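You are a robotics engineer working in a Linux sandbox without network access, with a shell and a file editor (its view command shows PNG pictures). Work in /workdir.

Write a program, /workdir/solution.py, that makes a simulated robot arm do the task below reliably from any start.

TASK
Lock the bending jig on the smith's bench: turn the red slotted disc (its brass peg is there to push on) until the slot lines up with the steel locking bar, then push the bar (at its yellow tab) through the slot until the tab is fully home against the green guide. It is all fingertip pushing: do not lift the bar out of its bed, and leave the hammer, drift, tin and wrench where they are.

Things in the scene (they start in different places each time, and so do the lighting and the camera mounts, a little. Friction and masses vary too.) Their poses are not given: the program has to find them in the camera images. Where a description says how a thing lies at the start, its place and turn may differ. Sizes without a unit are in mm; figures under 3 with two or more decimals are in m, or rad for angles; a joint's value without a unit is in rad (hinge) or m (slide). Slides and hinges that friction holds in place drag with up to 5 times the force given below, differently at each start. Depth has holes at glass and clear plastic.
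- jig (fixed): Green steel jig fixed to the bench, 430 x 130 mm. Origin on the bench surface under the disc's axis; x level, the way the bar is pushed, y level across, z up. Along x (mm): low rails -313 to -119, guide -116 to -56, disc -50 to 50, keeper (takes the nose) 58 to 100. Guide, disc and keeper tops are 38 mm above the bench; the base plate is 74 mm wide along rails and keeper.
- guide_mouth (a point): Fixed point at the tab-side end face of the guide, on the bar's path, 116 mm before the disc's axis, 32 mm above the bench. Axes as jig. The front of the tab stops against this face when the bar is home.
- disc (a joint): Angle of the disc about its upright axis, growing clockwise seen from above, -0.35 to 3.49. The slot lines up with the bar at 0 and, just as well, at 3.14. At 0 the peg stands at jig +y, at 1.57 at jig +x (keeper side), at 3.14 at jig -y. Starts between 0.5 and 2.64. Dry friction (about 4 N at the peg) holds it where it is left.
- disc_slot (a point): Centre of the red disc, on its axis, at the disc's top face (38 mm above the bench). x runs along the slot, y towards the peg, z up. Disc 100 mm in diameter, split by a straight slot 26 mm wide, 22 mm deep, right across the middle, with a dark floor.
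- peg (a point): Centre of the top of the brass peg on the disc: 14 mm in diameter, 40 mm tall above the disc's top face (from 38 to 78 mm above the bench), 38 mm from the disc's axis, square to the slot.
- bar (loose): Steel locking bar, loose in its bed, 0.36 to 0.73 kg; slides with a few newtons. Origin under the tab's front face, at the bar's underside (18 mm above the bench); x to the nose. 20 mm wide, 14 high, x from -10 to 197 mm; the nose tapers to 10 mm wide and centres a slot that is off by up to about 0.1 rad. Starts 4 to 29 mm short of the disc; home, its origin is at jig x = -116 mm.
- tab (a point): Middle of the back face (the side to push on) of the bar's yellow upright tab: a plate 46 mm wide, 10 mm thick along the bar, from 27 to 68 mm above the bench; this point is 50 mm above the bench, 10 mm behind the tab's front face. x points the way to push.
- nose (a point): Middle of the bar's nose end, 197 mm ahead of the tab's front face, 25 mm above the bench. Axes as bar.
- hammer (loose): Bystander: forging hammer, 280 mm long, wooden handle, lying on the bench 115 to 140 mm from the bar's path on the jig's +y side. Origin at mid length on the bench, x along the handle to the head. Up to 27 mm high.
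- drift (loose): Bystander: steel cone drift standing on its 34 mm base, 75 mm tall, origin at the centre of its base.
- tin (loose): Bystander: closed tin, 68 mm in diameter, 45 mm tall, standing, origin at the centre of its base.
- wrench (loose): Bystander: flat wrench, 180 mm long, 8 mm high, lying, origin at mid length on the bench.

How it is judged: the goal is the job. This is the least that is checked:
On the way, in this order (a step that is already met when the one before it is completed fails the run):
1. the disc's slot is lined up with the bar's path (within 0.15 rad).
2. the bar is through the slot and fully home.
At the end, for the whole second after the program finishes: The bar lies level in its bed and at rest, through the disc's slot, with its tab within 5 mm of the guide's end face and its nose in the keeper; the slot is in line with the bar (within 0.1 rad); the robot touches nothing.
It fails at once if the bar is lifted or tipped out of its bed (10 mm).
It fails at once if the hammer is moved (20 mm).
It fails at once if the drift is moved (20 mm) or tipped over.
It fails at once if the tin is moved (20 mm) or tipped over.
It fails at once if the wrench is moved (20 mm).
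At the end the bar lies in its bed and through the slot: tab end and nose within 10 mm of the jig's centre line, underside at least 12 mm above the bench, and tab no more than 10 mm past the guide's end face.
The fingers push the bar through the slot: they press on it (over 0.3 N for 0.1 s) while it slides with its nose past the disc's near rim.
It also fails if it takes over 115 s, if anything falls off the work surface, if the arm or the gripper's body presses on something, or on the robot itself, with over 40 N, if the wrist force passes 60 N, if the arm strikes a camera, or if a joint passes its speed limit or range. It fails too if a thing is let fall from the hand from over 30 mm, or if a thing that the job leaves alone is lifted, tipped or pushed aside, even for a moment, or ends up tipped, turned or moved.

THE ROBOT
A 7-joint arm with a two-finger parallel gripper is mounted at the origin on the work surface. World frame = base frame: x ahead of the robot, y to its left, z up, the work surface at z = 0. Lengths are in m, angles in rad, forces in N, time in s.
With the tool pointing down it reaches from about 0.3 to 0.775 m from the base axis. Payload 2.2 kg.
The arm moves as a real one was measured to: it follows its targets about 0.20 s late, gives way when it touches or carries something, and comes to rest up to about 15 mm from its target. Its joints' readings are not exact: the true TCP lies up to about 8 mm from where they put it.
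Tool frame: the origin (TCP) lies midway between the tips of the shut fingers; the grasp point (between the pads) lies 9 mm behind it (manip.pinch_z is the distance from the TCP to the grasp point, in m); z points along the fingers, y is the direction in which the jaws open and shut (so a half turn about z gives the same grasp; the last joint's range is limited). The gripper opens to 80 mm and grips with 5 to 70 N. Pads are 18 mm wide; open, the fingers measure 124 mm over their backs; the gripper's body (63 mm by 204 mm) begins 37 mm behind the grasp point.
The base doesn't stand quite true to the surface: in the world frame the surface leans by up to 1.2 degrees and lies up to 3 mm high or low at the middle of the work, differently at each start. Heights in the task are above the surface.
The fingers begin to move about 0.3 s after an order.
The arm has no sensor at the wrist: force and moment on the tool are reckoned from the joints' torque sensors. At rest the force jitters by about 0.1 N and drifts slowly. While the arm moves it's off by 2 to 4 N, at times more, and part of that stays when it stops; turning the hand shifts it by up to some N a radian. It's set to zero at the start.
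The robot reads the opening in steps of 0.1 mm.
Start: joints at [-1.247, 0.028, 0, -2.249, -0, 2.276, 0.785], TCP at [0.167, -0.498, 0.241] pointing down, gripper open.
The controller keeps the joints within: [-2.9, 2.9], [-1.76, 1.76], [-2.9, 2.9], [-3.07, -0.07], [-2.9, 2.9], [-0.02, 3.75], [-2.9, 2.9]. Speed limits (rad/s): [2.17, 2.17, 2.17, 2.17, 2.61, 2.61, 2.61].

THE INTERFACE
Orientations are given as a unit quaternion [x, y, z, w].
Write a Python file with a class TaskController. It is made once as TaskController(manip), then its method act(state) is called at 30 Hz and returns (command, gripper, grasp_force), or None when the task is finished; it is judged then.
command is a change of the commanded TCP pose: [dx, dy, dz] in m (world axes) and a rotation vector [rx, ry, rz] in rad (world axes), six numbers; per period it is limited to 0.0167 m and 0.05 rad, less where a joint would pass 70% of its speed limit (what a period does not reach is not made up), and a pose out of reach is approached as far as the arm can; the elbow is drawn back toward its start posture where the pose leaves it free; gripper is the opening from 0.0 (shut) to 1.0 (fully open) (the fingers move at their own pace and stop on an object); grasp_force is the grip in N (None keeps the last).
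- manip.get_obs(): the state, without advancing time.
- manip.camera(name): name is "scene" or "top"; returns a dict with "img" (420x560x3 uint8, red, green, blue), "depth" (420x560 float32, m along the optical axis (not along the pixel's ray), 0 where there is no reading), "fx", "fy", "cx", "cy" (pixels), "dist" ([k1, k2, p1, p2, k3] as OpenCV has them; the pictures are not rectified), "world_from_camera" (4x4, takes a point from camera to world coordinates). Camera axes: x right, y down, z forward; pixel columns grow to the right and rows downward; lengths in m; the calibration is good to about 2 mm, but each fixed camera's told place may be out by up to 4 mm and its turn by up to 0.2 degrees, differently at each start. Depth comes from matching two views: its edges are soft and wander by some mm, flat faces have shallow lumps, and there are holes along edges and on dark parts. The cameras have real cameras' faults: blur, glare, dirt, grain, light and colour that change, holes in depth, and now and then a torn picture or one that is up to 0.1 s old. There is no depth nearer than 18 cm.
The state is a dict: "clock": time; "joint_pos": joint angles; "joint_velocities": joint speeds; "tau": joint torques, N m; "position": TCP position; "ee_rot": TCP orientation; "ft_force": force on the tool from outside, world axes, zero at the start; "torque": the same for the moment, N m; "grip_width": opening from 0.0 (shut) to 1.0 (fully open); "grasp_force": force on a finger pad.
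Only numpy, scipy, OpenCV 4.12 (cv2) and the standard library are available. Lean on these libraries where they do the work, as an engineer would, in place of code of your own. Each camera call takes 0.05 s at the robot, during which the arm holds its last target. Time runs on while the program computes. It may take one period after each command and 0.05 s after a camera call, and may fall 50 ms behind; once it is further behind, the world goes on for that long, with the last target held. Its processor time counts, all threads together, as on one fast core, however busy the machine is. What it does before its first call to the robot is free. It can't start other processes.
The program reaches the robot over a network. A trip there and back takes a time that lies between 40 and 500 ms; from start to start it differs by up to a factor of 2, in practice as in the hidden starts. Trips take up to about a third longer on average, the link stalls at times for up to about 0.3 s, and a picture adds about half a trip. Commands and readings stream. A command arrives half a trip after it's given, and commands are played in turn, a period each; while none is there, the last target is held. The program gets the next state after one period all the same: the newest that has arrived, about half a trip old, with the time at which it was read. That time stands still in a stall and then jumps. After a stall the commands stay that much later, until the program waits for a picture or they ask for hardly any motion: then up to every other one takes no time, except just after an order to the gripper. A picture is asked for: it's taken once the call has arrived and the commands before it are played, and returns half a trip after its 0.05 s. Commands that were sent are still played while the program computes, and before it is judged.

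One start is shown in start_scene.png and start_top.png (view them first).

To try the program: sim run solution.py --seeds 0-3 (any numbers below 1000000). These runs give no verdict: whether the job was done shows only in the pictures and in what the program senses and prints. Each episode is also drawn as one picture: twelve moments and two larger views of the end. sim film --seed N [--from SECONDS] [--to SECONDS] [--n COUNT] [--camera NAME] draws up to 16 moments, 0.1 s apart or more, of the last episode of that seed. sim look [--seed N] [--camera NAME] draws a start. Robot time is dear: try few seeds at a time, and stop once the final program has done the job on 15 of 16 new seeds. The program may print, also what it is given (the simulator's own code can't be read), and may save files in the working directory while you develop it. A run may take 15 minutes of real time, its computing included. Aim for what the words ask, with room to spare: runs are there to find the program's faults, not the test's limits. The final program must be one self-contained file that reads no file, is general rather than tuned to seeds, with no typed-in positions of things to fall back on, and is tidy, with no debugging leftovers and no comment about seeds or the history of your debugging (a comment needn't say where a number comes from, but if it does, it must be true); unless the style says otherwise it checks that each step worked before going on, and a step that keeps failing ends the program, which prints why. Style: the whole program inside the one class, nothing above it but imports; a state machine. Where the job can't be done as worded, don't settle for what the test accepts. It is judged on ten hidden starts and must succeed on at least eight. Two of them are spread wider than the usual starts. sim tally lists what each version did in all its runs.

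View /workdir/start_scene.png

View /workdir/start_top.png

```bash
cd /workdir; ls -la; sim --help; sim run --help; sim look --help; sim film --help; nproc; python3 -c "import cv2,scipy,numpy;print(cv2.__version__,scipy.__version__,numpy.__version__)"; python3 -c "import matplotlib"
```

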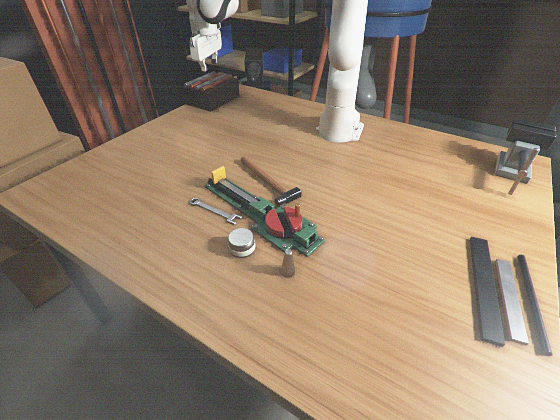

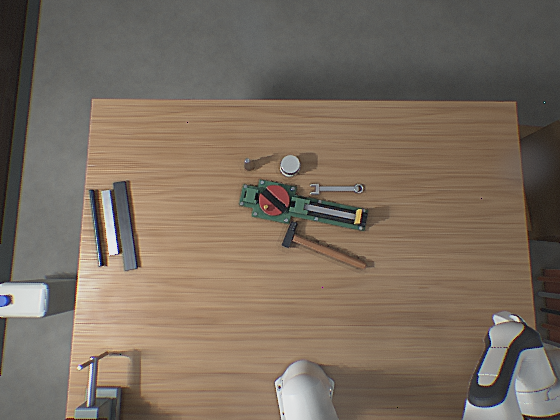

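```text
total 812
drwxr-xr-x  3 agent agent   4096 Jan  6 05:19 .
drwxr-xr-x 23 root  root    4096 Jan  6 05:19 ..
drwxr-xr-x  2 agent agent   4096 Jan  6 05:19 pics
-rw-r--r--  1 agent agent 472358 Jan  1  1970 start_scene.png
-rw-r--r--  1 agent agent 340981 Jan  1  1970 start_top.png
usage: sim [-h] {run,look,film,tally} ...

positional arguments:
  {run,look,film,tally}

options:
  -h, --help            show this help message and exit
usage: sim run [-h] [--seeds SEEDS] [--film] program

positional arguments:
  program

options:
  -h, --help     show this help message and exit
  --seeds SEEDS
  --film
usage: sim look [-h] [--seed SEED] [--camera CAMERA]

options:
  -h, --help       show this help message and exit
  --seed SEED
  --camera CAMERA
usage: sim film [-h] [--seed SEED] [--from START] [--to STOP] [--n N]
                [--camera CAMERA]

options:
  -h, --help       show this help message and exit
  --seed SEED
  --from START
  --to STOP
  --n N
  --camera CAMERA
4
4.12.0 1.16.1 2.3.5
Traceback (most recent call last):
  File "<string>", line 1, in <module>
    import matplotlib
ModuleNotFoundError: No module named 'matplotlib'
```

```bash
cd /workdir; mkdir -p data; cat > grab.py <<'E'
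import numpy as np, pickle, time, os
class TaskController:
    def __init__(s, manip):
        s.m=manip; s.n=0
    def act(s, st):
        d={'st':st,'top':[],'scene':[]}
        t=[]
        for i in range(4):
            for c in ('top','scene'):
                d[c].append(s.m.camera(c)); t.append(s.m.get_obs()['clock'])
        k=len(os.listdir('data'))
        pickle.dump(d,open(f'data/g{k}.pkl','wb'))
        print(k,np.round(t,2))
        if k==0: print(st, {a:b for a,b in d['top'][0].items() if a not in('img','depth')},{a:b for a,b in d['scene'][0].items() if a not in('img','depth')}, s.m.pinch_z, [a for a in dir(s.m) if a[0]!='_'])
        return None
E
for i in 0 1 2 3 4 5 6 7; do sim run grab.py --seeds $i; done; ls data pics
```

```text
seed 0: ran (5.21 s)
  peaks (forces smoothed over 0.04 s; joint_speed as a share of its limit): {'wrist_N': 0.06, 'joint_speed': 0.0}
  printed:
    0 [0.34 0.83 1.32 1.83 2.31 2.81 3.31 3.77]
    {'clock': 0.0, 'joint_pos': array([-1.24710151e+00,  2.92795733e-02,  1.23777105e-04, -2.24859939e+00,
           -9.14677149e-08,  2.27619489e+00,  7.85403065e-01]), 'joint_velocities': array([-0.00210316, -0.00057642, -0.00177324, -0.00022126,  0.00083427,
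            0.00329286,  0.0004232 ]), 'tau': array([-9.95890242e-02, -2.91423913e+01, -6.06874510e-02,  2.11065850e+01,
            4.82247508e-01,  2.31823149e+00,  2.27525361e-02]), 'position': array([ 0.16701129, -0.49760035,  0.24036939]), 'ee_rot': array([ 8.11844300e-01, -5.83873379e-01, -6.82565889e-04, -4.93079760e-04]), 'ft_force': array([0., 0., 0.]), 'torque': array([-0.00170309, -0.00110162, -0.00256172]), 'grasp_force': 0.0, 'grip_width': 1.000136645962733} {'fx': 360.9433333333333, 'fy': 360.9433333333333, 'cx': 279.5, 'cy': 209.5, 'dist': array([-0.,  0.,  0.,  0.,  0.]), 'world_from_camera': array([[ 0.01236185, -0.98636182,  0.16412661,  0.36003869],
           [-0.99986897, -0.01047796,  0.01233904,  0.04969422],
           [-0.01045105, -0.16425764, -0.98636211,  1.2166149 ],
           [ 0.        ,  0.        ,  0.        ,  1.        ]])} {'fx': 320.55625000000003, 'fy': 320.6525, 'cx': 281.67, 'cy': 203.83875, 'dist': array([-0.0326 ,  0.03686, -0.00016, -0.00024, -0.01284]), 'world_from_camera': array([[-0.52133111,  0.52743891, -0.67083684,  1.13845577],
           [ 0.85320393,  0.3369321 , -0.39814547,  0.41258986],
           [ 0.01602906, -0.77992625, -0.62566614,  0.6228809 ],
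           [ 0.        ,  0.        ,  0.        ,  1.        ]])} 0.0088 ['MotionError', 'camera', 'get_obs', 'pinch_z']
1 run
seed 1: ran (7.16 s)
  peaks (forces smoothed over 0.04 s; joint_speed as a share of its limit): {'wrist_N': 0.06, 'joint_speed': 0.0}
  printed:
    1 [0.48 1.27 2.   2.71 3.42 4.18 4.9  5.62]
1 run
seed 2: ran (5.15 s)
  peaks (forces smoothed over 0.04 s; joint_speed as a share of its limit): {'wrist_N': 0.08, 'joint_speed': 0.0}
  printed:
    2 [0.32 0.82 1.3  1.78 2.25 2.74 3.24 3.71]
1 run
seed 3: ran (6.58 s)
  peaks (forces smoothed over 0.04 s; joint_speed as a share of its limit): {'wrist_N': 0.08, 'joint_speed': 0.0}
  printed:
    3 [0.44 1.11 1.74 2.45 3.1  3.78 4.42 5.07]
1 run
seed 4: ran (6.08 s)
  peaks (forces smoothed over 0.04 s; joint_speed as a share of its limit): {'wrist_N': 0.07, 'joint_speed': 0.0}
  printed:
    4 [0.42 1.01 1.57 2.22 2.79 3.42 3.97 4.61]
1 run
seed 5: ran (5.86 s)
  peaks (forces smoothed over 0.04 s; joint_speed as a share of its limit): {'wrist_N': 0.05, 'joint_speed': 0.0}
  printed:
    5 [0.38 0.93 1.52 2.08 2.65 3.24 3.81 4.4 ]
1 run
seed 6: ran (5.98 s)
  peaks (forces smoothed over 0.04 s; joint_speed as a share of its limit): {'wrist_N': 0.06, 'joint_speed': 0.0}
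  printed:
    6 [0.4  0.95 1.57 2.16 2.73 3.31 3.88 4.47]
1 run
seed 7: ran (7.04 s)
  peaks (forces smoothed over 0.04 s; joint_speed as a share of its limit): {'wrist_N': 0.06, 'joint_speed': 0.0}
  printed:
    7 [0.49 1.2  1.94 2.66 3.39 4.07 4.78 5.52]
1 run
data:
g0.pkl
g1.pkl
g2.pkl
g3.pkl
g4.pkl
g5.pkl
g6.pkl
g7.pkl

pics:
```

```bash
cd /workdir; cat > v.py <<'E'
import pickle,cv2,numpy as np
for cam,(a,b,c,d) in (('top',(100,320,160,440)),('scene',(110,330,130,410))):
    ims=[]
    for k in range(8):
        D=pickle.load(open(f'data/g{k}.pkl','rb'))
        ims.append(cv2.resize(D[cam][0]['img'][a:b,c:d,::-1],None,fx=1.8,fy=1.8,interpolation=cv2.INTER_CUBIC))
    cv2.imwrite(f'pics/{cam}s.png',np.vstack([np.hstack(ims[:4]),np.hstack(ims[4:])]))
E
python3 v.py
```

View /workdir/pics/tops.png

View /workdir/pics/scenes.png

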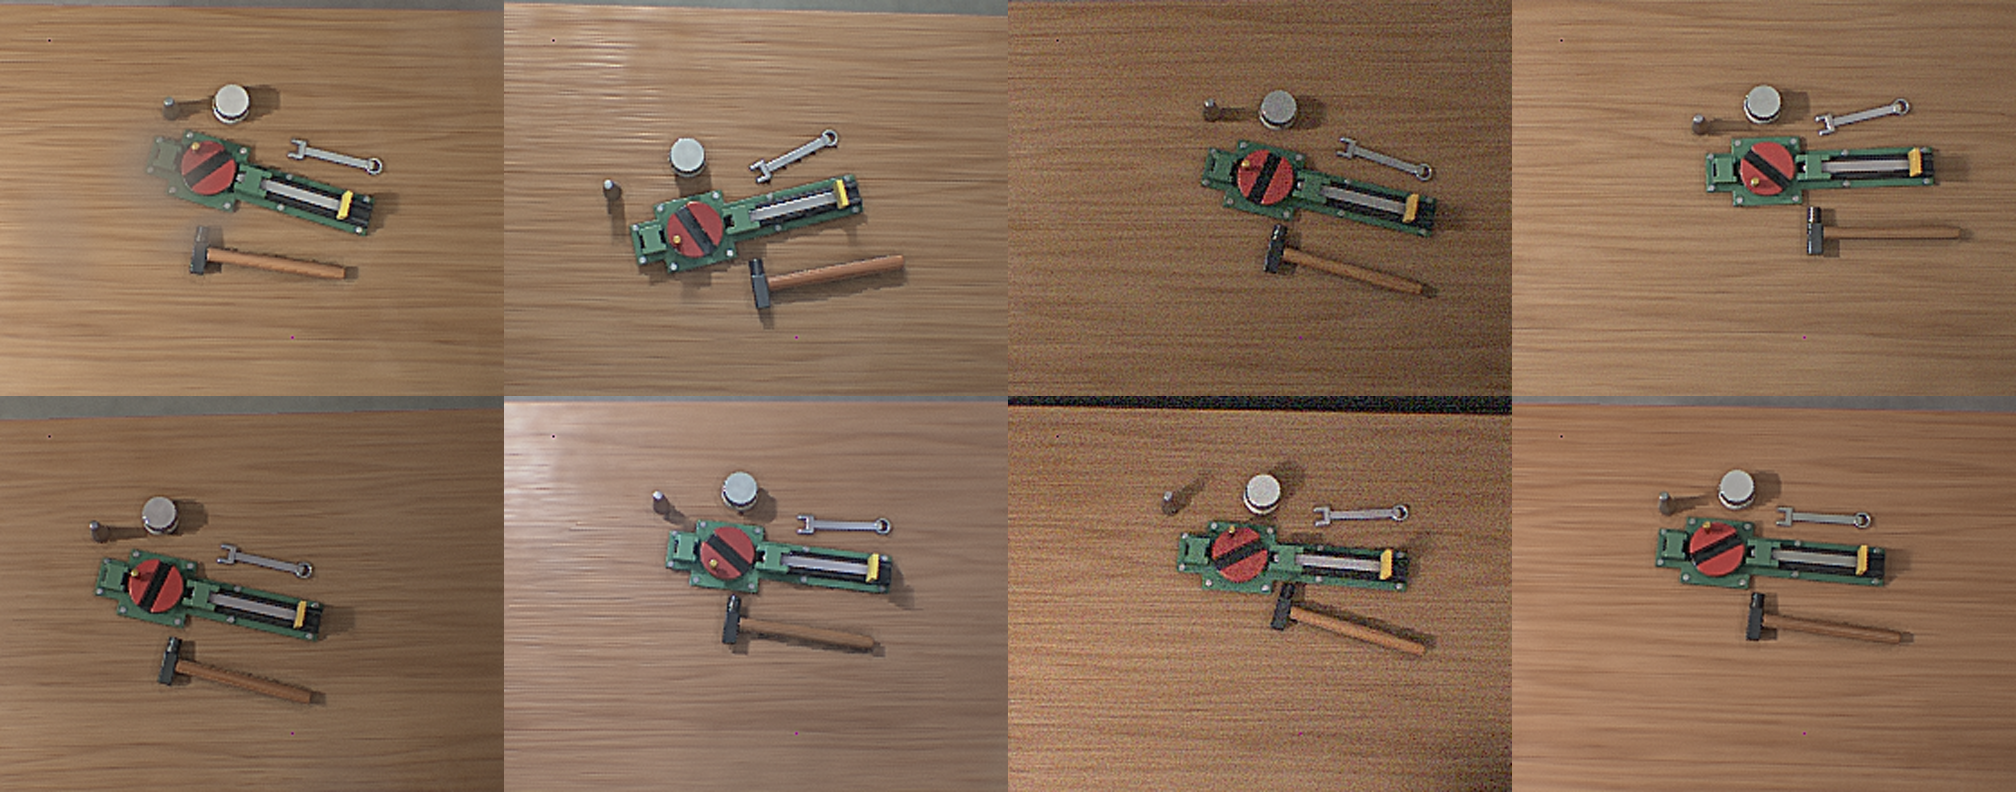

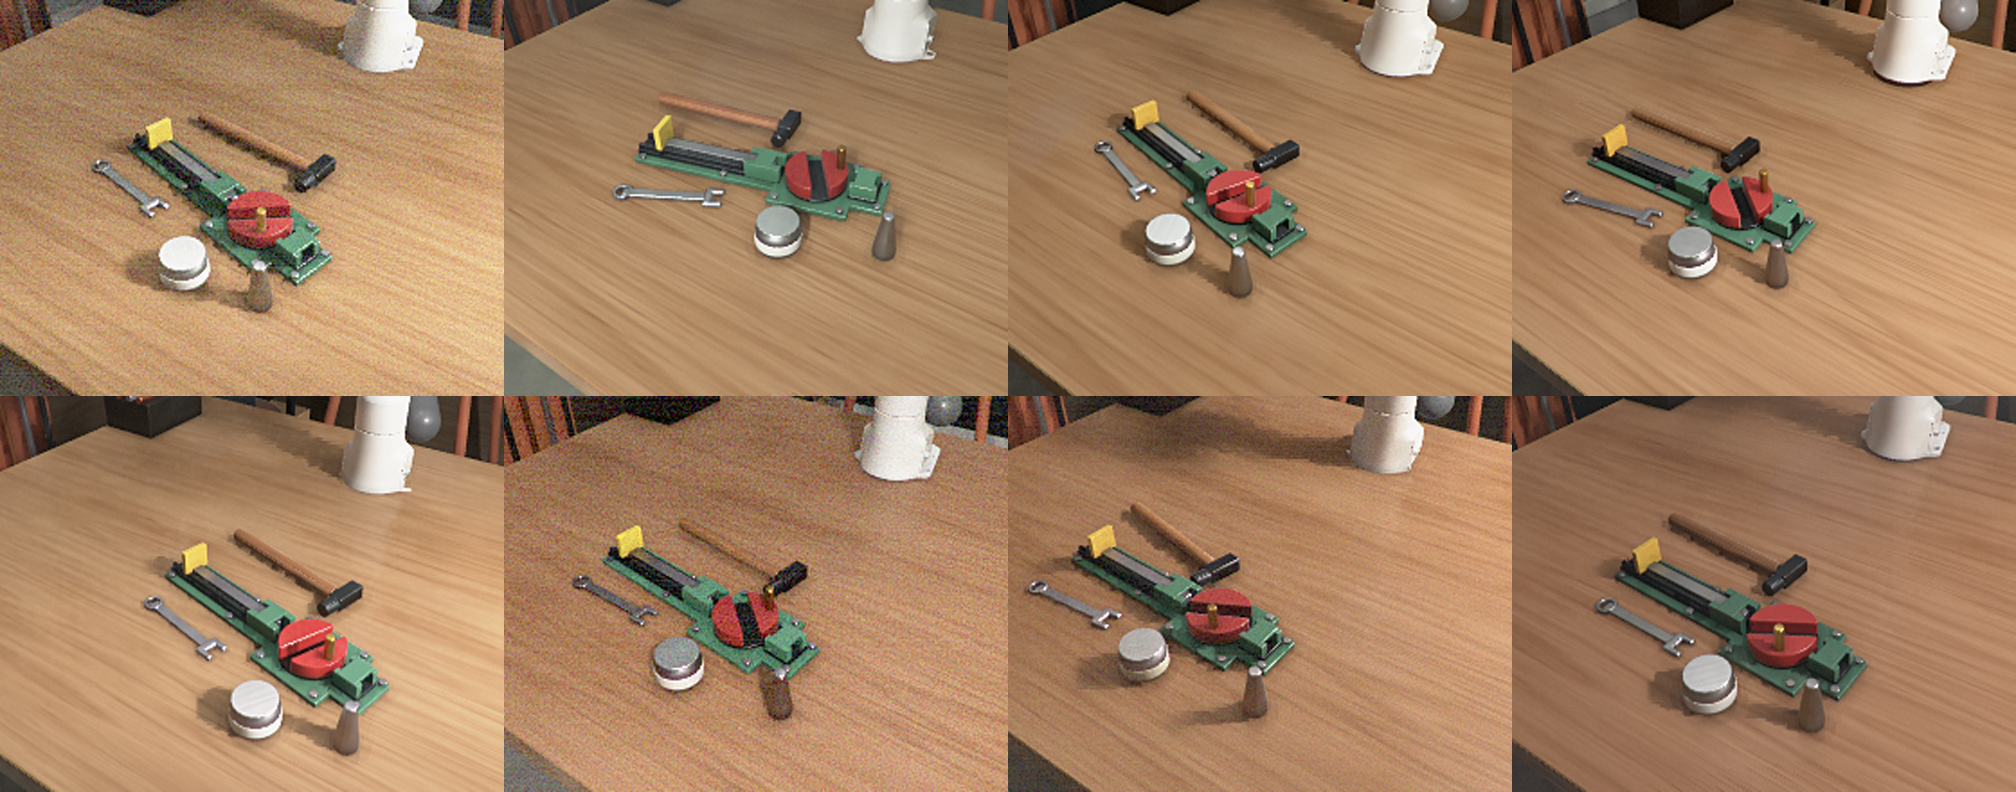

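```bash
cd /workdir; cat > v2.py <<'E'
import pickle,cv2,numpy as np
def cloud(c):
    K=np.array([[c['fx'],0,c['cx']],[0,c['fy'],c['cy']],[0,0,1]])
    v,u=np.mgrid[:420,:560]
    r=cv2.undistortPoints(np.stack([u,v],-1).reshape(-1,1,2).astype(np.float32),K,c['dist']).reshape(420,560,2)
    P=np.dstack([r,np.ones((420,560))])*c['depth'][...,None]
    T=c['world_from_camera'];return P@T[:3,:3].T+T[:3,3]
def proj(c,P):
    K=np.array([[c['fx'],0,c['cx']],[0,c['fy'],c['cy']],[0,0,1]])
    T=np.linalg.inv(c['world_from_camera'])
    return cv2.projectPoints(P.reshape(-1,3),cv2.Rodrigues(T[:3,:3])[0],T[:3,3],K,c['dist'])[0].reshape(P.shape[:-1]+(2,)).astype(np.float32)
if __name__=='__main__':
  rows=[]
  for k in range(8):
    D=pickle.load(open(f'data/g{k}.pkl','rb'));row=[]
    for cam in('top','scene'):
        c=D[cam][0];P=cloud(c)
        m=(c['depth']>0)&(abs(P[...,0]-.53)<.25)&(abs(P[...,1])<.35)&(abs(P[...,2])<.03)
        p=P[m];A=np.c_[p[:,0]-.53,p[:,1],np.ones(len(p))];w=np.ones(len(p),bool)
        for i in range(5):
            a=np.linalg.lstsq(A[w],p[w,2],rcond=None)[0];r=p[:,2]-A@a;w=abs(r)<2.5*r[w].std()
        print(k,cam,np.round(a*1e3,1),round(r[w].std()*1e3,1),np.round(c['world_from_camera'][:3,3],3))
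        X,Y=np.meshgrid(np.arange(.72,.40,-.001),np.arange(.25,-.3,-.001),indexing='ij')
        G=np.dstack([X,Y,a[0]*(X-.53)+a[1]*Y+a[2]+.038]);uv=proj(c,G)
        im=np.mean([x['img'] for x in D[cam]],0).astype(np.uint8)
        row.append(cv2.remap(im[...,::-1],uv,None,cv2.INTER_CUBIC))
        H=P[...,2]-(a[0]*(P[...,0]-.53)+a[1]*P[...,1]+a[2])
        h=cv2.applyColorMap(np.clip((H+.01)/.09*255,0,255).astype(np.uint8),cv2.COLORMAP_JET);h[c['depth']==0]=0
        row.append(cv2.remap(h,uv,None,cv2.INTER_NEAREST))
    rows.append(np.hstack(row))
  cv2.imwrite('pics/r.png',np.vstack([rows[i] for i in (0,1,5,6)]))
E
python3 v2.py
```

View /workdir/pics/r.png

```text
0 top [-0.6  9.7  5.9] 2.9 [0.36  0.05  1.217]
0 scene [-1.  12.4  6.4] 1.9 [1.138 0.413 0.623]
1 top [-17.5   2.9   2.6] 2.8 [0.381 0.084 1.2  ]
1 scene [-15.   -1.1   0.5] 1.9 [1.132 0.44  0.609]
2 top [ 3.5 13.5  0.5] 2.8 [0.353 0.039 1.195]
2 scene [ 1.  15.3 -3.9] 1.9 [1.109 0.436 0.62 ]
3 top [19.8  1.5 -1.8] 3.0 [0.362 0.045 1.224]
3 scene [20.5  4.5 -1.7] 1.9 [1.115 0.44  0.625]
4 top [-13.4  -2.    2.1] 2.9 [0.392 0.059 1.227]
4 scene [-16.2  -3.5   6.2] 2.0 [1.159 0.437 0.601]
5 top [ 0.6 16.6 -3.7] 3.0 [0.365 0.042 1.228]
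5 scene [ 0.4 14.3  2.7] 2.0 [1.15  0.429 0.619]
6 top [-12.5   1.    3.7] 2.8 [0.374 0.063 1.2  ]
6 scene [-12.4   3.9   3. ] 1.9 [1.149 0.444 0.617]
7 top [13.2 16.  -4.8] 2.9 [0.336 0.044 1.205]
7 scene [ 7.2 16.6  0.8] 1.9 [1.108 0.415 0.605]
```

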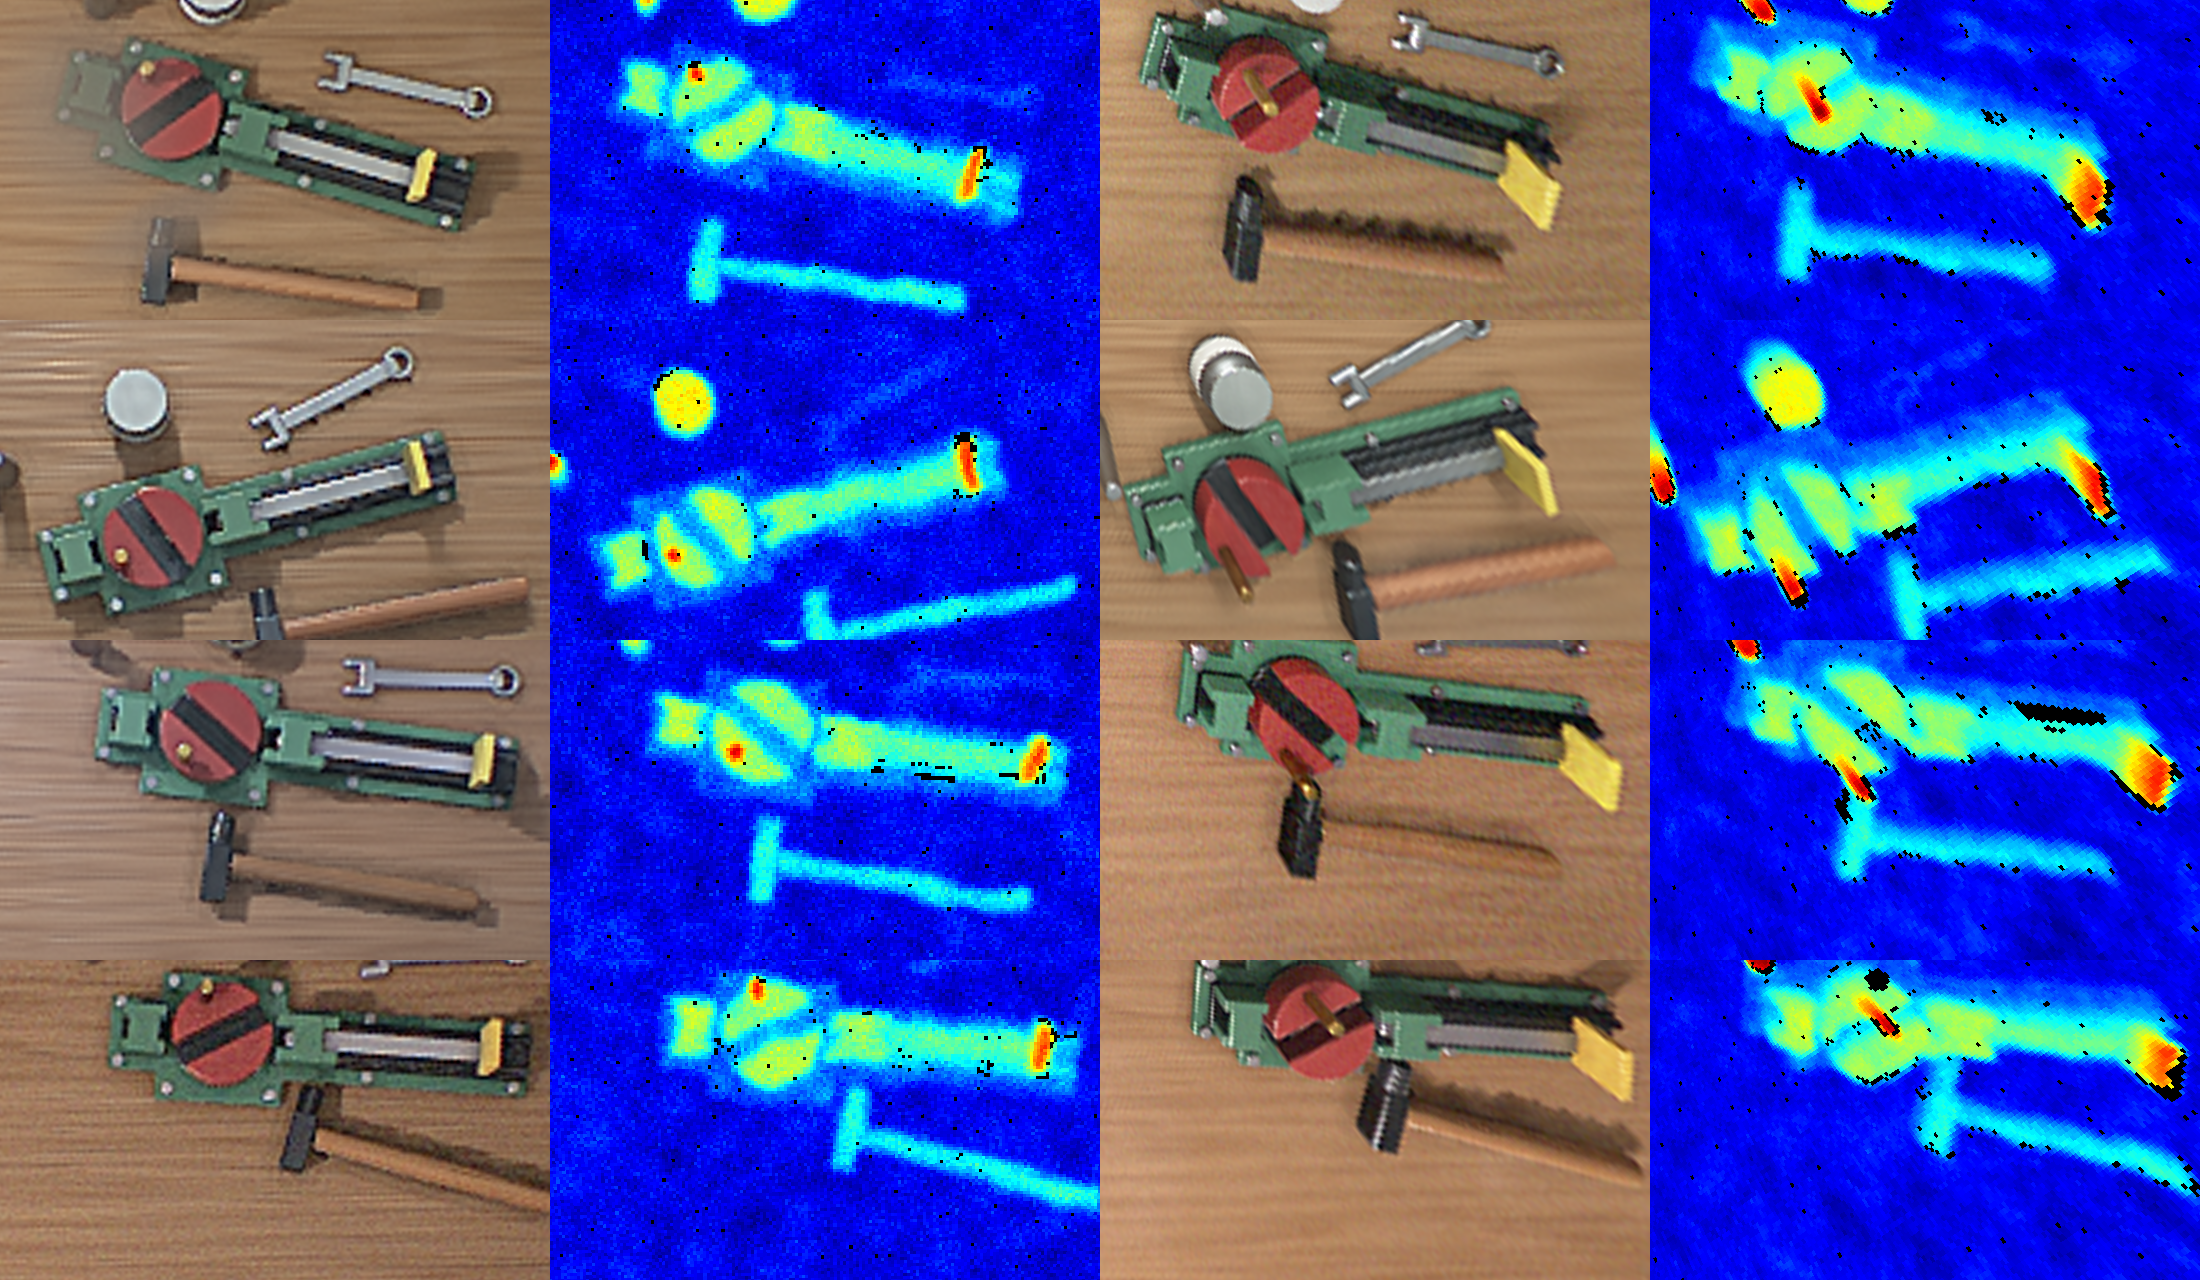

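```bash
cd /workdir; mkdir -p arm; cat > arm.py <<'E'
import numpy as np, pickle, os
from scipy.spatial.transform import Rotation as R
class TaskController:
    def __init__(s, manip):
        s.m=manip; s.g=None; s.log=[]; s.pics=[]; s.grip=0.
    def move(s,p,yaw,v,hold=1.5):
        Rt=R.from_euler('z',yaw)*R.from_euler('x',np.pi)
        d=np.array(p)-s.p; r=(Rt*s.r.inv()).as_rotvec()
        n=int(max(np.linalg.norm(d)/v,np.linalg.norm(r)/.7,.3)*30*1.5)
        u=np.linspace(0,1,n+1);u=np.diff(3*u*u-2*u**3)
        for k in u:
            s.p=s.p+d*k; s.r=R.from_rotvec(r*k)*s.r
            yield np.r_[d*k,r*k]
        for i in range(int(hold*30)): yield np.zeros(6)
        st=s.st
        print(round(st['clock'],1),np.round(p,3),'err',np.round((st['position']-s.p)*1e3,1),np.round((R.from_quat(st['ee_rot'])*s.r.inv()).as_rotvec(),3),'F',np.round(st['ft_force'],1),'q7',round(st['joint_pos'][6],2))
    def snap(s):
        s.pics.append({c:s.m.camera(c) for c in('top','scene')}|{'st':s.m.get_obs()})
    def prog(s):
        s.snap()
        h=-np.pi/2
        yield from s.move([.58,-.12,.2],h,.25)
        s.snap()
        yield from s.move([.58,-.12,.13],h,.1)
        s.snap()
        yield from s.move([.6,.12,.13],h,.1)
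        s.snap()
        s.grip=.125
        for d in (.002,.004,.006,.008,.006,.004,.002,0,-.002):
            yield from s.move([.6,.12+d,.13],h,.02,1)
        yield from s.move([.6,.06,.13],h,.02)
        yield from s.move([.66,.06,.13],h,.02)
        s.snap()
        yield from s.move([.66,.06,.13],0,.02)
        s.snap()
        yield from s.move([.66,.06,.13],-2.6,.02)
        s.snap()
        pickle.dump((s.log,s.pics),open(f'arm/a{len(os.listdir("arm"))}.pkl','wb'))
    def act(s, st):
        s.st=st
        if s.g is None:
            s.p=st['position'].copy(); s.r=R.from_quat(st['ee_rot']); s.g=s.prog()
        c=next(s.g,None)
        s.log.append(np.r_[st['clock'],s.p,st['position'],st['ft_force']])
        return None if c is None else (c,s.grip,20)
E
sim run arm.py --seeds 0; sim run arm.py --seeds 1; ls pics
```

```text
seed 0: ran (57.33 s)
  peaks (forces smoothed over 0.04 s; joint_speed as a share of its limit): {'wrist_N': 0.48, 'joint_speed': 0.42}
  printed:
    5.7 [ 0.58 -0.12  0.2 ] err [-3.4 -0.7 -2.8] [-0.008 -0.007  0.01 ] F [ 0.6 -0.5 -1.2] q7 2.19
    9.2 [ 0.58 -0.12  0.13] err [-2.3 -0.7 -1.4] [-0.007  0.018  0.   ] F [ 2.2 -0.2  0.3] q7 2.19
    15.3 [0.6  0.12 0.13] err [-4.3 -3.  -0.7] [-0.006 -0.005  0.016] F [ 0.2 -0.5 -0.5] q7 2.57
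    17.7 [0.6   0.122 0.13 ] err [-4.3 -2.9 -0.6] [-0.006 -0.006  0.013] F [ 0.3 -1.4 -0.9] q7 2.57
    19.1 [0.6   0.124 0.13 ] err [-4.2 -2.9 -0.7] [-0.006 -0.006  0.012] F [ 1.  -1.9 -0.6] q7 2.57
    20.5 [0.6   0.126 0.13 ] err [-4.2 -3.  -0.7] [-0.006 -0.006  0.013] F [ 1.1 -1.6 -0.4] q7 2.57
    22.0 [0.6   0.128 0.13 ] err [-4.1 -3.  -0.7] [-0.006 -0.007  0.015] F [ 1.2 -0.6 -0.1] q7 2.57
    23.4 [0.6   0.126 0.13 ] err [-3.8 -2.6 -0.7] [-0.006 -0.007  0.012] F [ 1.4  0.1 -0.4] q7 2.57
    24.8 [0.6   0.124 0.13 ] err [-3.4 -2.2 -0.7] [-0.007 -0.007  0.009] F [ 1.9 -0.1 -0.6] q7 2.57
    26.3 [0.6   0.122 0.13 ] err [-3.1 -1.8 -0.7] [-0.008 -0.007  0.007] F [ 1.8 -0.1  0.1] q7 2.57
    27.7 [0.6  0.12 0.13] err [-2.8 -1.2 -0.7] [-0.009 -0.007  0.004] F [ 2.   0.1 -0.2] q7 2.57
    29.1 [0.6   0.118 0.13 ] err [-2.6 -0.7 -0.8] [-0.01  -0.008  0.002] F [ 2.6  0.1 -0.3] q7 2.57
    35.0 [0.6  0.06 0.13] err [ 3.1  1.  -3.1] [-0.015 -0.001 -0.008] F [1.5 0.4 0.5] q7 2.48
    41.0 [0.66 0.06 0.13] err [-4.3 -0.7 -0.9] [-0.017 -0.009 -0.01 ] F [ 1.6  0.8 -0.4] q7 2.47
    46.8 [0.66 0.06 0.13] err [-3.8 -1.5 -1.5] [-0.008 -0.01  -0.01 ] F [-9.8 -3.8 -1. ] q7 0.95
    54.9 [0.66 0.06 0.13] err [-2.9 -2.3 -2.4] [0.006 0.003 0.014] F [ 5.2 -7.2 -0. ] q7 2.88
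seed 0 drawn, picture: /workdir/pics/film_9_0.png
1 run
seed 1: ran (60.88 s)
  peaks (forces smoothed over 0.04 s; joint_speed as a share of its limit): {'wrist_N': 0.46, 'joint_speed': 0.42}
  printed:
    6.1 [ 0.58 -0.12  0.2 ] err [-3.5 -0.3 -2.6] [-0.005 -0.007  0.01 ] F [-1.6  1.   2.5] q7 2.19
    10.2 [ 0.58 -0.12  0.13] err [-2.2 -0.7 -1.3] [-0.006  0.018  0.002] F [-1.3  0.3  1.7] q7 2.19
    16.8 [0.6  0.12 0.13] err [-4.3 -3.  -0.7] [-0.006 -0.005  0.017] F [-2.9 -0.6 -0.7] q7 2.57
    19.7 [0.6   0.122 0.13 ] err [-4.3 -2.9 -0.7] [-0.006 -0.005  0.013] F [-2.4 -1.1 -0.4] q7 2.57
    21.1 [0.6   0.124 0.13 ] err [-4.3 -2.9 -0.7] [-0.006 -0.006  0.013] F [-2.3 -2.5  0. ] q7 2.57
    22.6 [0.6   0.126 0.13 ] err [-4.2 -2.9 -0.7] [-0.006 -0.006  0.013] F [-2.2 -2.4  0.1] q7 2.57
    24.0 [0.6   0.128 0.13 ] err [-4.1 -3.  -0.7] [-0.006 -0.007  0.015] F [-1.6 -1.7  0.2] q7 2.57
    25.4 [0.6   0.126 0.13 ] err [-3.8 -2.6 -0.7] [-0.007 -0.007  0.012] F [-1.3 -0.9  0.4] q7 2.57
    26.9 [0.6   0.124 0.13 ] err [-3.4 -2.2 -0.8] [-0.007 -0.007  0.009] F [-1.1 -0.8 -0.1] q7 2.57
    28.3 [0.6   0.122 0.13 ] err [-3.1 -1.8 -0.8] [-0.008 -0.007  0.007] F [-0.9 -0.   0. ] q7 2.57
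    29.7 [0.6  0.12 0.13] err [-2.8 -1.2 -0.8] [-0.009 -0.007  0.005] F [-1.   0.4  0. ] q7 2.57
    31.2 [0.6   0.118 0.13 ] err [-2.5 -0.7 -0.8] [-0.01  -0.008  0.002] F [-0.8  0.9 -0.2] q7 2.57
    37.0 [0.6  0.06 0.13] err [ 3.1  1.1 -3.1] [-0.015 -0.001 -0.008] F [-2.4  0.6  1.4] q7 2.48
    43.0 [0.66 0.06 0.13] err [-4.3 -0.6 -0.9] [-0.017 -0.009 -0.01 ] F [-2.4  1.1  1.5] q7 2.47
    49.3 [0.66 0.06 0.13] err [-3.8 -1.5 -1.4] [-0.008 -0.01  -0.01 ] F [4.  7.1 2.1] q7 0.95
    57.9 [0.66 0.06 0.13] err [-2.9 -2.3 -2.4] [0.006 0.003 0.014] F [-6.3  2.8 -0.2] q7 2.88
seed 1 drawn, picture: /workdir/pics/film_10_1.png
1 run
film_10_1.png
film_9_0.png
r.png
scenes.png
tops.png
```

```bash
cd /workdir; cat > v3.py <<'E'
import pickle,cv2,numpy as np
from v2 import *
rows=[]
for k in range(2):
    log,pics=pickle.load(open(f'arm/a{k}.pkl','rb'))
    for cam in('scene','top'):
        row=[]
        for p in pics[2:]:
            c=p[cam];uv=proj(c,p['st']['position'][None])[0];S=4 if cam=='scene' else 2;h=200//S
            u,v=np.round(uv).astype(int)
            im=cv2.resize(c['img'][v-h:v+h,u-h:u+h,::-1],None,fx=S,fy=S,interpolation=cv2.INTER_CUBIC)
            cv2.circle(im,tuple(np.round((uv-[u-h,v-h]+.5)*S-.5).astype(int).tolist()),2,(0,0,255),-1)
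            row.append(im)
        rows.append(np.hstack(row))
cv2.imwrite('pics/h.png',np.vstack(rows))
L=np.array(log)
np.set_printoptions(suppress=True,linewidth=200)
for l in L[::6]:
    if 31<l[0]<43 or l[0]<6: print(np.round(l[0],2),np.round(l[1:4]*1e3,1),np.round((l[4:7]-l[1:4])*1e3,1),np.round(l[7:],1))
E
python3 v3.py
```

View /workdir/pics/h.png

```text
0.0 [ 167.1 -497.5  240.4] [-0.1 -0.1  0. ] [0. 0. 0.]
1.45 [ 172.8 -492.3  239.8] [-5.8 -5.3  0.6] [-0.1  0.1  0.1]
1.66 [ 186.1 -480.1  238.5] [-19.1 -17.5   1.9] [0. 0. 0.]
1.86 [ 206.1 -461.9  236.6] [-39.1 -35.7   3.8] [-0.1  0.1  0.1]
2.03 [ 231.5 -438.6  234.1] [-63.5 -58.4   6.1] [-0.3  0.2  0.6]
2.26 [ 261.5 -411.2  231.1] [-83.8 -79.2   5.8] [-0.4  0.4 -0.4]
2.47 [ 294.8 -380.8  227.9] [-98.  -95.2   4.7] [-1.2  0.6 -1.1]
2.66 [ 330.4 -348.2  224.4] [-110. -108.    6.] [-0.9  0.5 -0.9]
2.84 [ 367.3 -314.5  220.8] [-120.8 -118.2    7.7] [-1.   1.  -0.6]
3.07 [ 404.4 -280.6  217.2] [-122.1 -118.7    8.2] [-0.8  1.   1. ]
3.25 [ 440.5 -247.5  213.6] [-127.8 -122.8    9.1] [ 0.7  0.5 -1. ]
3.46 [ 474.8 -216.2  210.3] [-125.8 -118.6   10.1] [-0.9  0.1  1. ]
3.66 [ 505.9 -187.7  207.2] [-123.  -110.1   12.7] [-0.1  0.5 -1.1]
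3.85 [ 533.  -163.   204.6] [-119.5  -98.9   12.1] [-0.9  1.5 -1.6]
4.06 [ 554.9 -142.9  202.5] [-106.6  -83.8   11.5] [-1.6  0.8 -0.9]
4.25 [ 570.6 -128.6  200.9] [-91.4 -69.9  10.3] [-1.5 -0.1 -0.8]
4.46 [ 578.9 -121.   200.1] [-68.7 -50.3   7.6] [-2.  -0.9 -0.8]
4.65 [ 580. -120.  200.] [-44.5 -28.9   4.5] [-1.8 -0.9  0.2]
4.87 [ 580. -120.  200.] [-23.   -9.8   1.6] [-0.6 -0.1  1.3]
5.06 [ 580. -120.  200.] [-10.6   0.   -0.3] [-1.3 -0.4  0.7]
5.23 [ 580. -120.  200.] [-5.1  3.1 -1.5] [-0.9  1.1  1.9]
5.45 [ 580. -120.  200.] [-3.8  1.6 -2. ] [-1.3  0.7  2.1]
5.67 [ 580. -120.  200.] [-3.7  0.6 -2.1] [-1.5  1.   2.1]
5.87 [ 580. -120.  200.] [-3.5  0.2 -2.4] [-1.5  0.9  2.2]
31.19 [600. 118. 130.] [-2.5 -0.6 -0.8] [-0.7  0.9 -0.2]
31.4 [600.  117.4 130. ] [-2.5 -0.  -0.8] [-0.8  0.9 -0.2]
31.56 [600.  116.1 130. ] [-2.5  1.2 -0.8] [-0.7  0.9 -0.1]
31.81 [600.  114.3 130. ] [-2.5  3.  -0.8] [-0.8  0.9 -0.2]
31.99 [600. 112. 130.] [-2.5  5.3 -0.8] [-0.9  1.  -0.1]
32.2 [600.  109.2 130. ] [-2.4  7.3 -0.8] [-1.2  0.8 -0.3]
32.41 [600. 106. 130.] [-2.2  9.4 -0.8] [-1.2  1.2  0.1]
32.61 [600.  102.6 130. ] [-1.9 11.3 -0.8] [-1.8  0.9  0.3]
32.81 [600.   98.9 130. ] [-1.5 12.8 -0.8] [-1.8  1.2  0.3]
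33.01 [600.  95. 130.] [-0.9 13.8 -0.8] [-2.2  0.8  0.7]
33.2 [600.  91. 130.] [-0.4 14.5 -0.8] [-2.3  0.7  0.9]
33.39 [600.  87. 130.] [ 0.2 15.2 -0.8] [-2.   0.1  0.7]
33.6 [600.  83. 130.] [ 0.9 15.3 -0.8] [-3.1  0.7  0.3]
33.81 [600.   79.1 130. ] [ 1.5 15.2 -0.8] [-2.4  0.9  0.1]
34.0 [600.   75.4 130. ] [ 2.  15.1 -0.8] [-1.8  0.2 -0.1]
34.19 [600.  72. 130.] [ 2.2 14.7 -1.1] [-1.8  0.7 -0.1]
34.4 [600.   68.8 130. ] [ 2.4 13.8 -1.5] [-2.   0.3  0.6]
34.56 [600.  66. 130.] [ 2.5 13.5 -1.8] [-2.   0.5  1. ]
34.79 [600.   63.7 130. ] [ 2.7 11.6 -2.1] [-1.7  0.1  0.7]
35.01 [600.   61.9 130. ] [ 2.8  9.9 -2.4] [-1.7 -0.   1.1]
35.2 [600.   60.6 130. ] [ 2.9  8.3 -2.6] [-1.6  0.9  1.3]
35.4 [600.  60. 130.] [ 3.   6.3 -2.8] [-2.   0.5  1. ]
35.61 [600.  60. 130.] [ 3.   4.1 -2.9] [-2.1  0.4  0.9]
35.8 [600.  60. 130.] [ 3.1  2.6 -3. ] [-2.3  0.8  1.4]
36.0 [600.  60. 130.] [ 3.1  1.6 -3.1] [-2.4  0.8  1.4]
36.2 [600.  60. 130.] [ 3.1  1.2 -3.1] [-2.4  0.8  1.4]
36.4 [600.  60. 130.] [ 3.1  1.2 -3.1] [-2.4  0.8  1.5]
36.58 [600.  60. 130.] [ 3.1  1.2 -3.1] [-2.4  0.8  1.4]
36.79 [600.  60. 130.] [ 3.1  1.1 -3.1] [-2.4  0.7  1.4]
37.0 [600.  60. 130.] [ 3.1  1.1 -3.1] [-2.4  0.6  1.4]
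37.17 [600.5  60.  130. ] [ 2.7  1.  -3.1] [-2.3  0.7  1.5]
37.4 [601.6  60.  130. ] [ 1.6  0.9 -3.1] [-2.2  0.6  1.3]
37.6 [603.2  60.  130. ] [-0.1  0.9 -3.1] [-2.2  0.6  1.3]
37.81 [605.4  60.  130. ] [-2.3  0.8 -3.1] [-2.2  0.7  1.4]
37.99 [608.  60. 130.] [-4.9  0.7 -3.1] [-2.2  0.8  1.3]
38.21 [611.1  60.  130. ] [-7.9  0.5 -3.1] [-2.1  0.7  1.3]
38.4 [614.4  60.  130. ] [-11.2   0.3  -3.1] [-1.8  0.4  1.1]
38.61 [618.  60. 130.] [-14.5   0.1  -2.9] [-1.9  0.6  1. ]
38.79 [621.8  60.  130. ] [-16.8  -0.1  -1.6] [-2.   0.5  1.2]
38.99 [625.7  60.  130. ] [-18.   -0.1  -0.2] [-1.5 -0.   1. ]
39.21 [629.7  60.  130. ] [-18.5  -0.2  -0.2] [-1.9  0.6  1.4]
39.4 [633.7  60.  130. ] [-19.   -0.3  -0.3] [-2.1  0.4  1.2]
39.6 [637.6  60.  130. ] [-19.1  -0.3  -0.3] [-1.9  0.7  1.2]
39.81 [641.4  60.  130. ] [-18.9  -0.4  -0.3] [-2.1  1.3  0.6]
40.0 [645.  60. 130.] [-18.7  -0.4  -0.3] [-2.8  0.8  0.4]
40.17 [648.4  60.  130. ] [-18.8  -0.4  -0.3] [-2.5  0.6  0.9]
40.4 [651.5  60.  130. ] [-18.1  -0.5  -0.5] [-3.3  1.1  0.7]
40.59 [654.2  60.  130. ] [-17.5  -0.5  -0.4] [-2.6  1.1  0.7]
40.8 [656.4  60.  130. ] [-16.1  -0.5  -0.4] [-2.2  1.5  0.4]
40.98 [658.2  60.  130. ] [-14.7  -0.6  -0.4] [-1.5  1.   0.7]
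41.2 [659.4  60.  130. ] [-12.6  -0.6  -0.5] [-1.4  0.9  0.9]
41.41 [660.  60. 130.] [-10.3  -0.6  -0.6] [-2.   1.2  1.2]
41.61 [660.  60. 130.] [-8.1 -0.6 -0.6] [-2.2  1.4  1.2]
41.8 [660.  60. 130.] [-6.4 -0.6 -0.7] [-2.3  0.9  1.8]
41.99 [660.  60. 130.] [-5.1 -0.6 -0.8] [-2.2  1.3  1.6]
42.19 [660.  60. 130.] [-4.5 -0.6 -0.9] [-2.3  1.1  1.7]
42.36 [660.  60. 130.] [-4.3 -0.6 -1. ] [-2.3  1.1  1.6]
42.59 [660.  60. 130.] [-4.3 -0.6 -0.9] [-2.4  1.2  1.6]
42.79 [660.  60. 130.] [-4.3 -0.6 -0.9] [-2.4  1.1  1.5]
```

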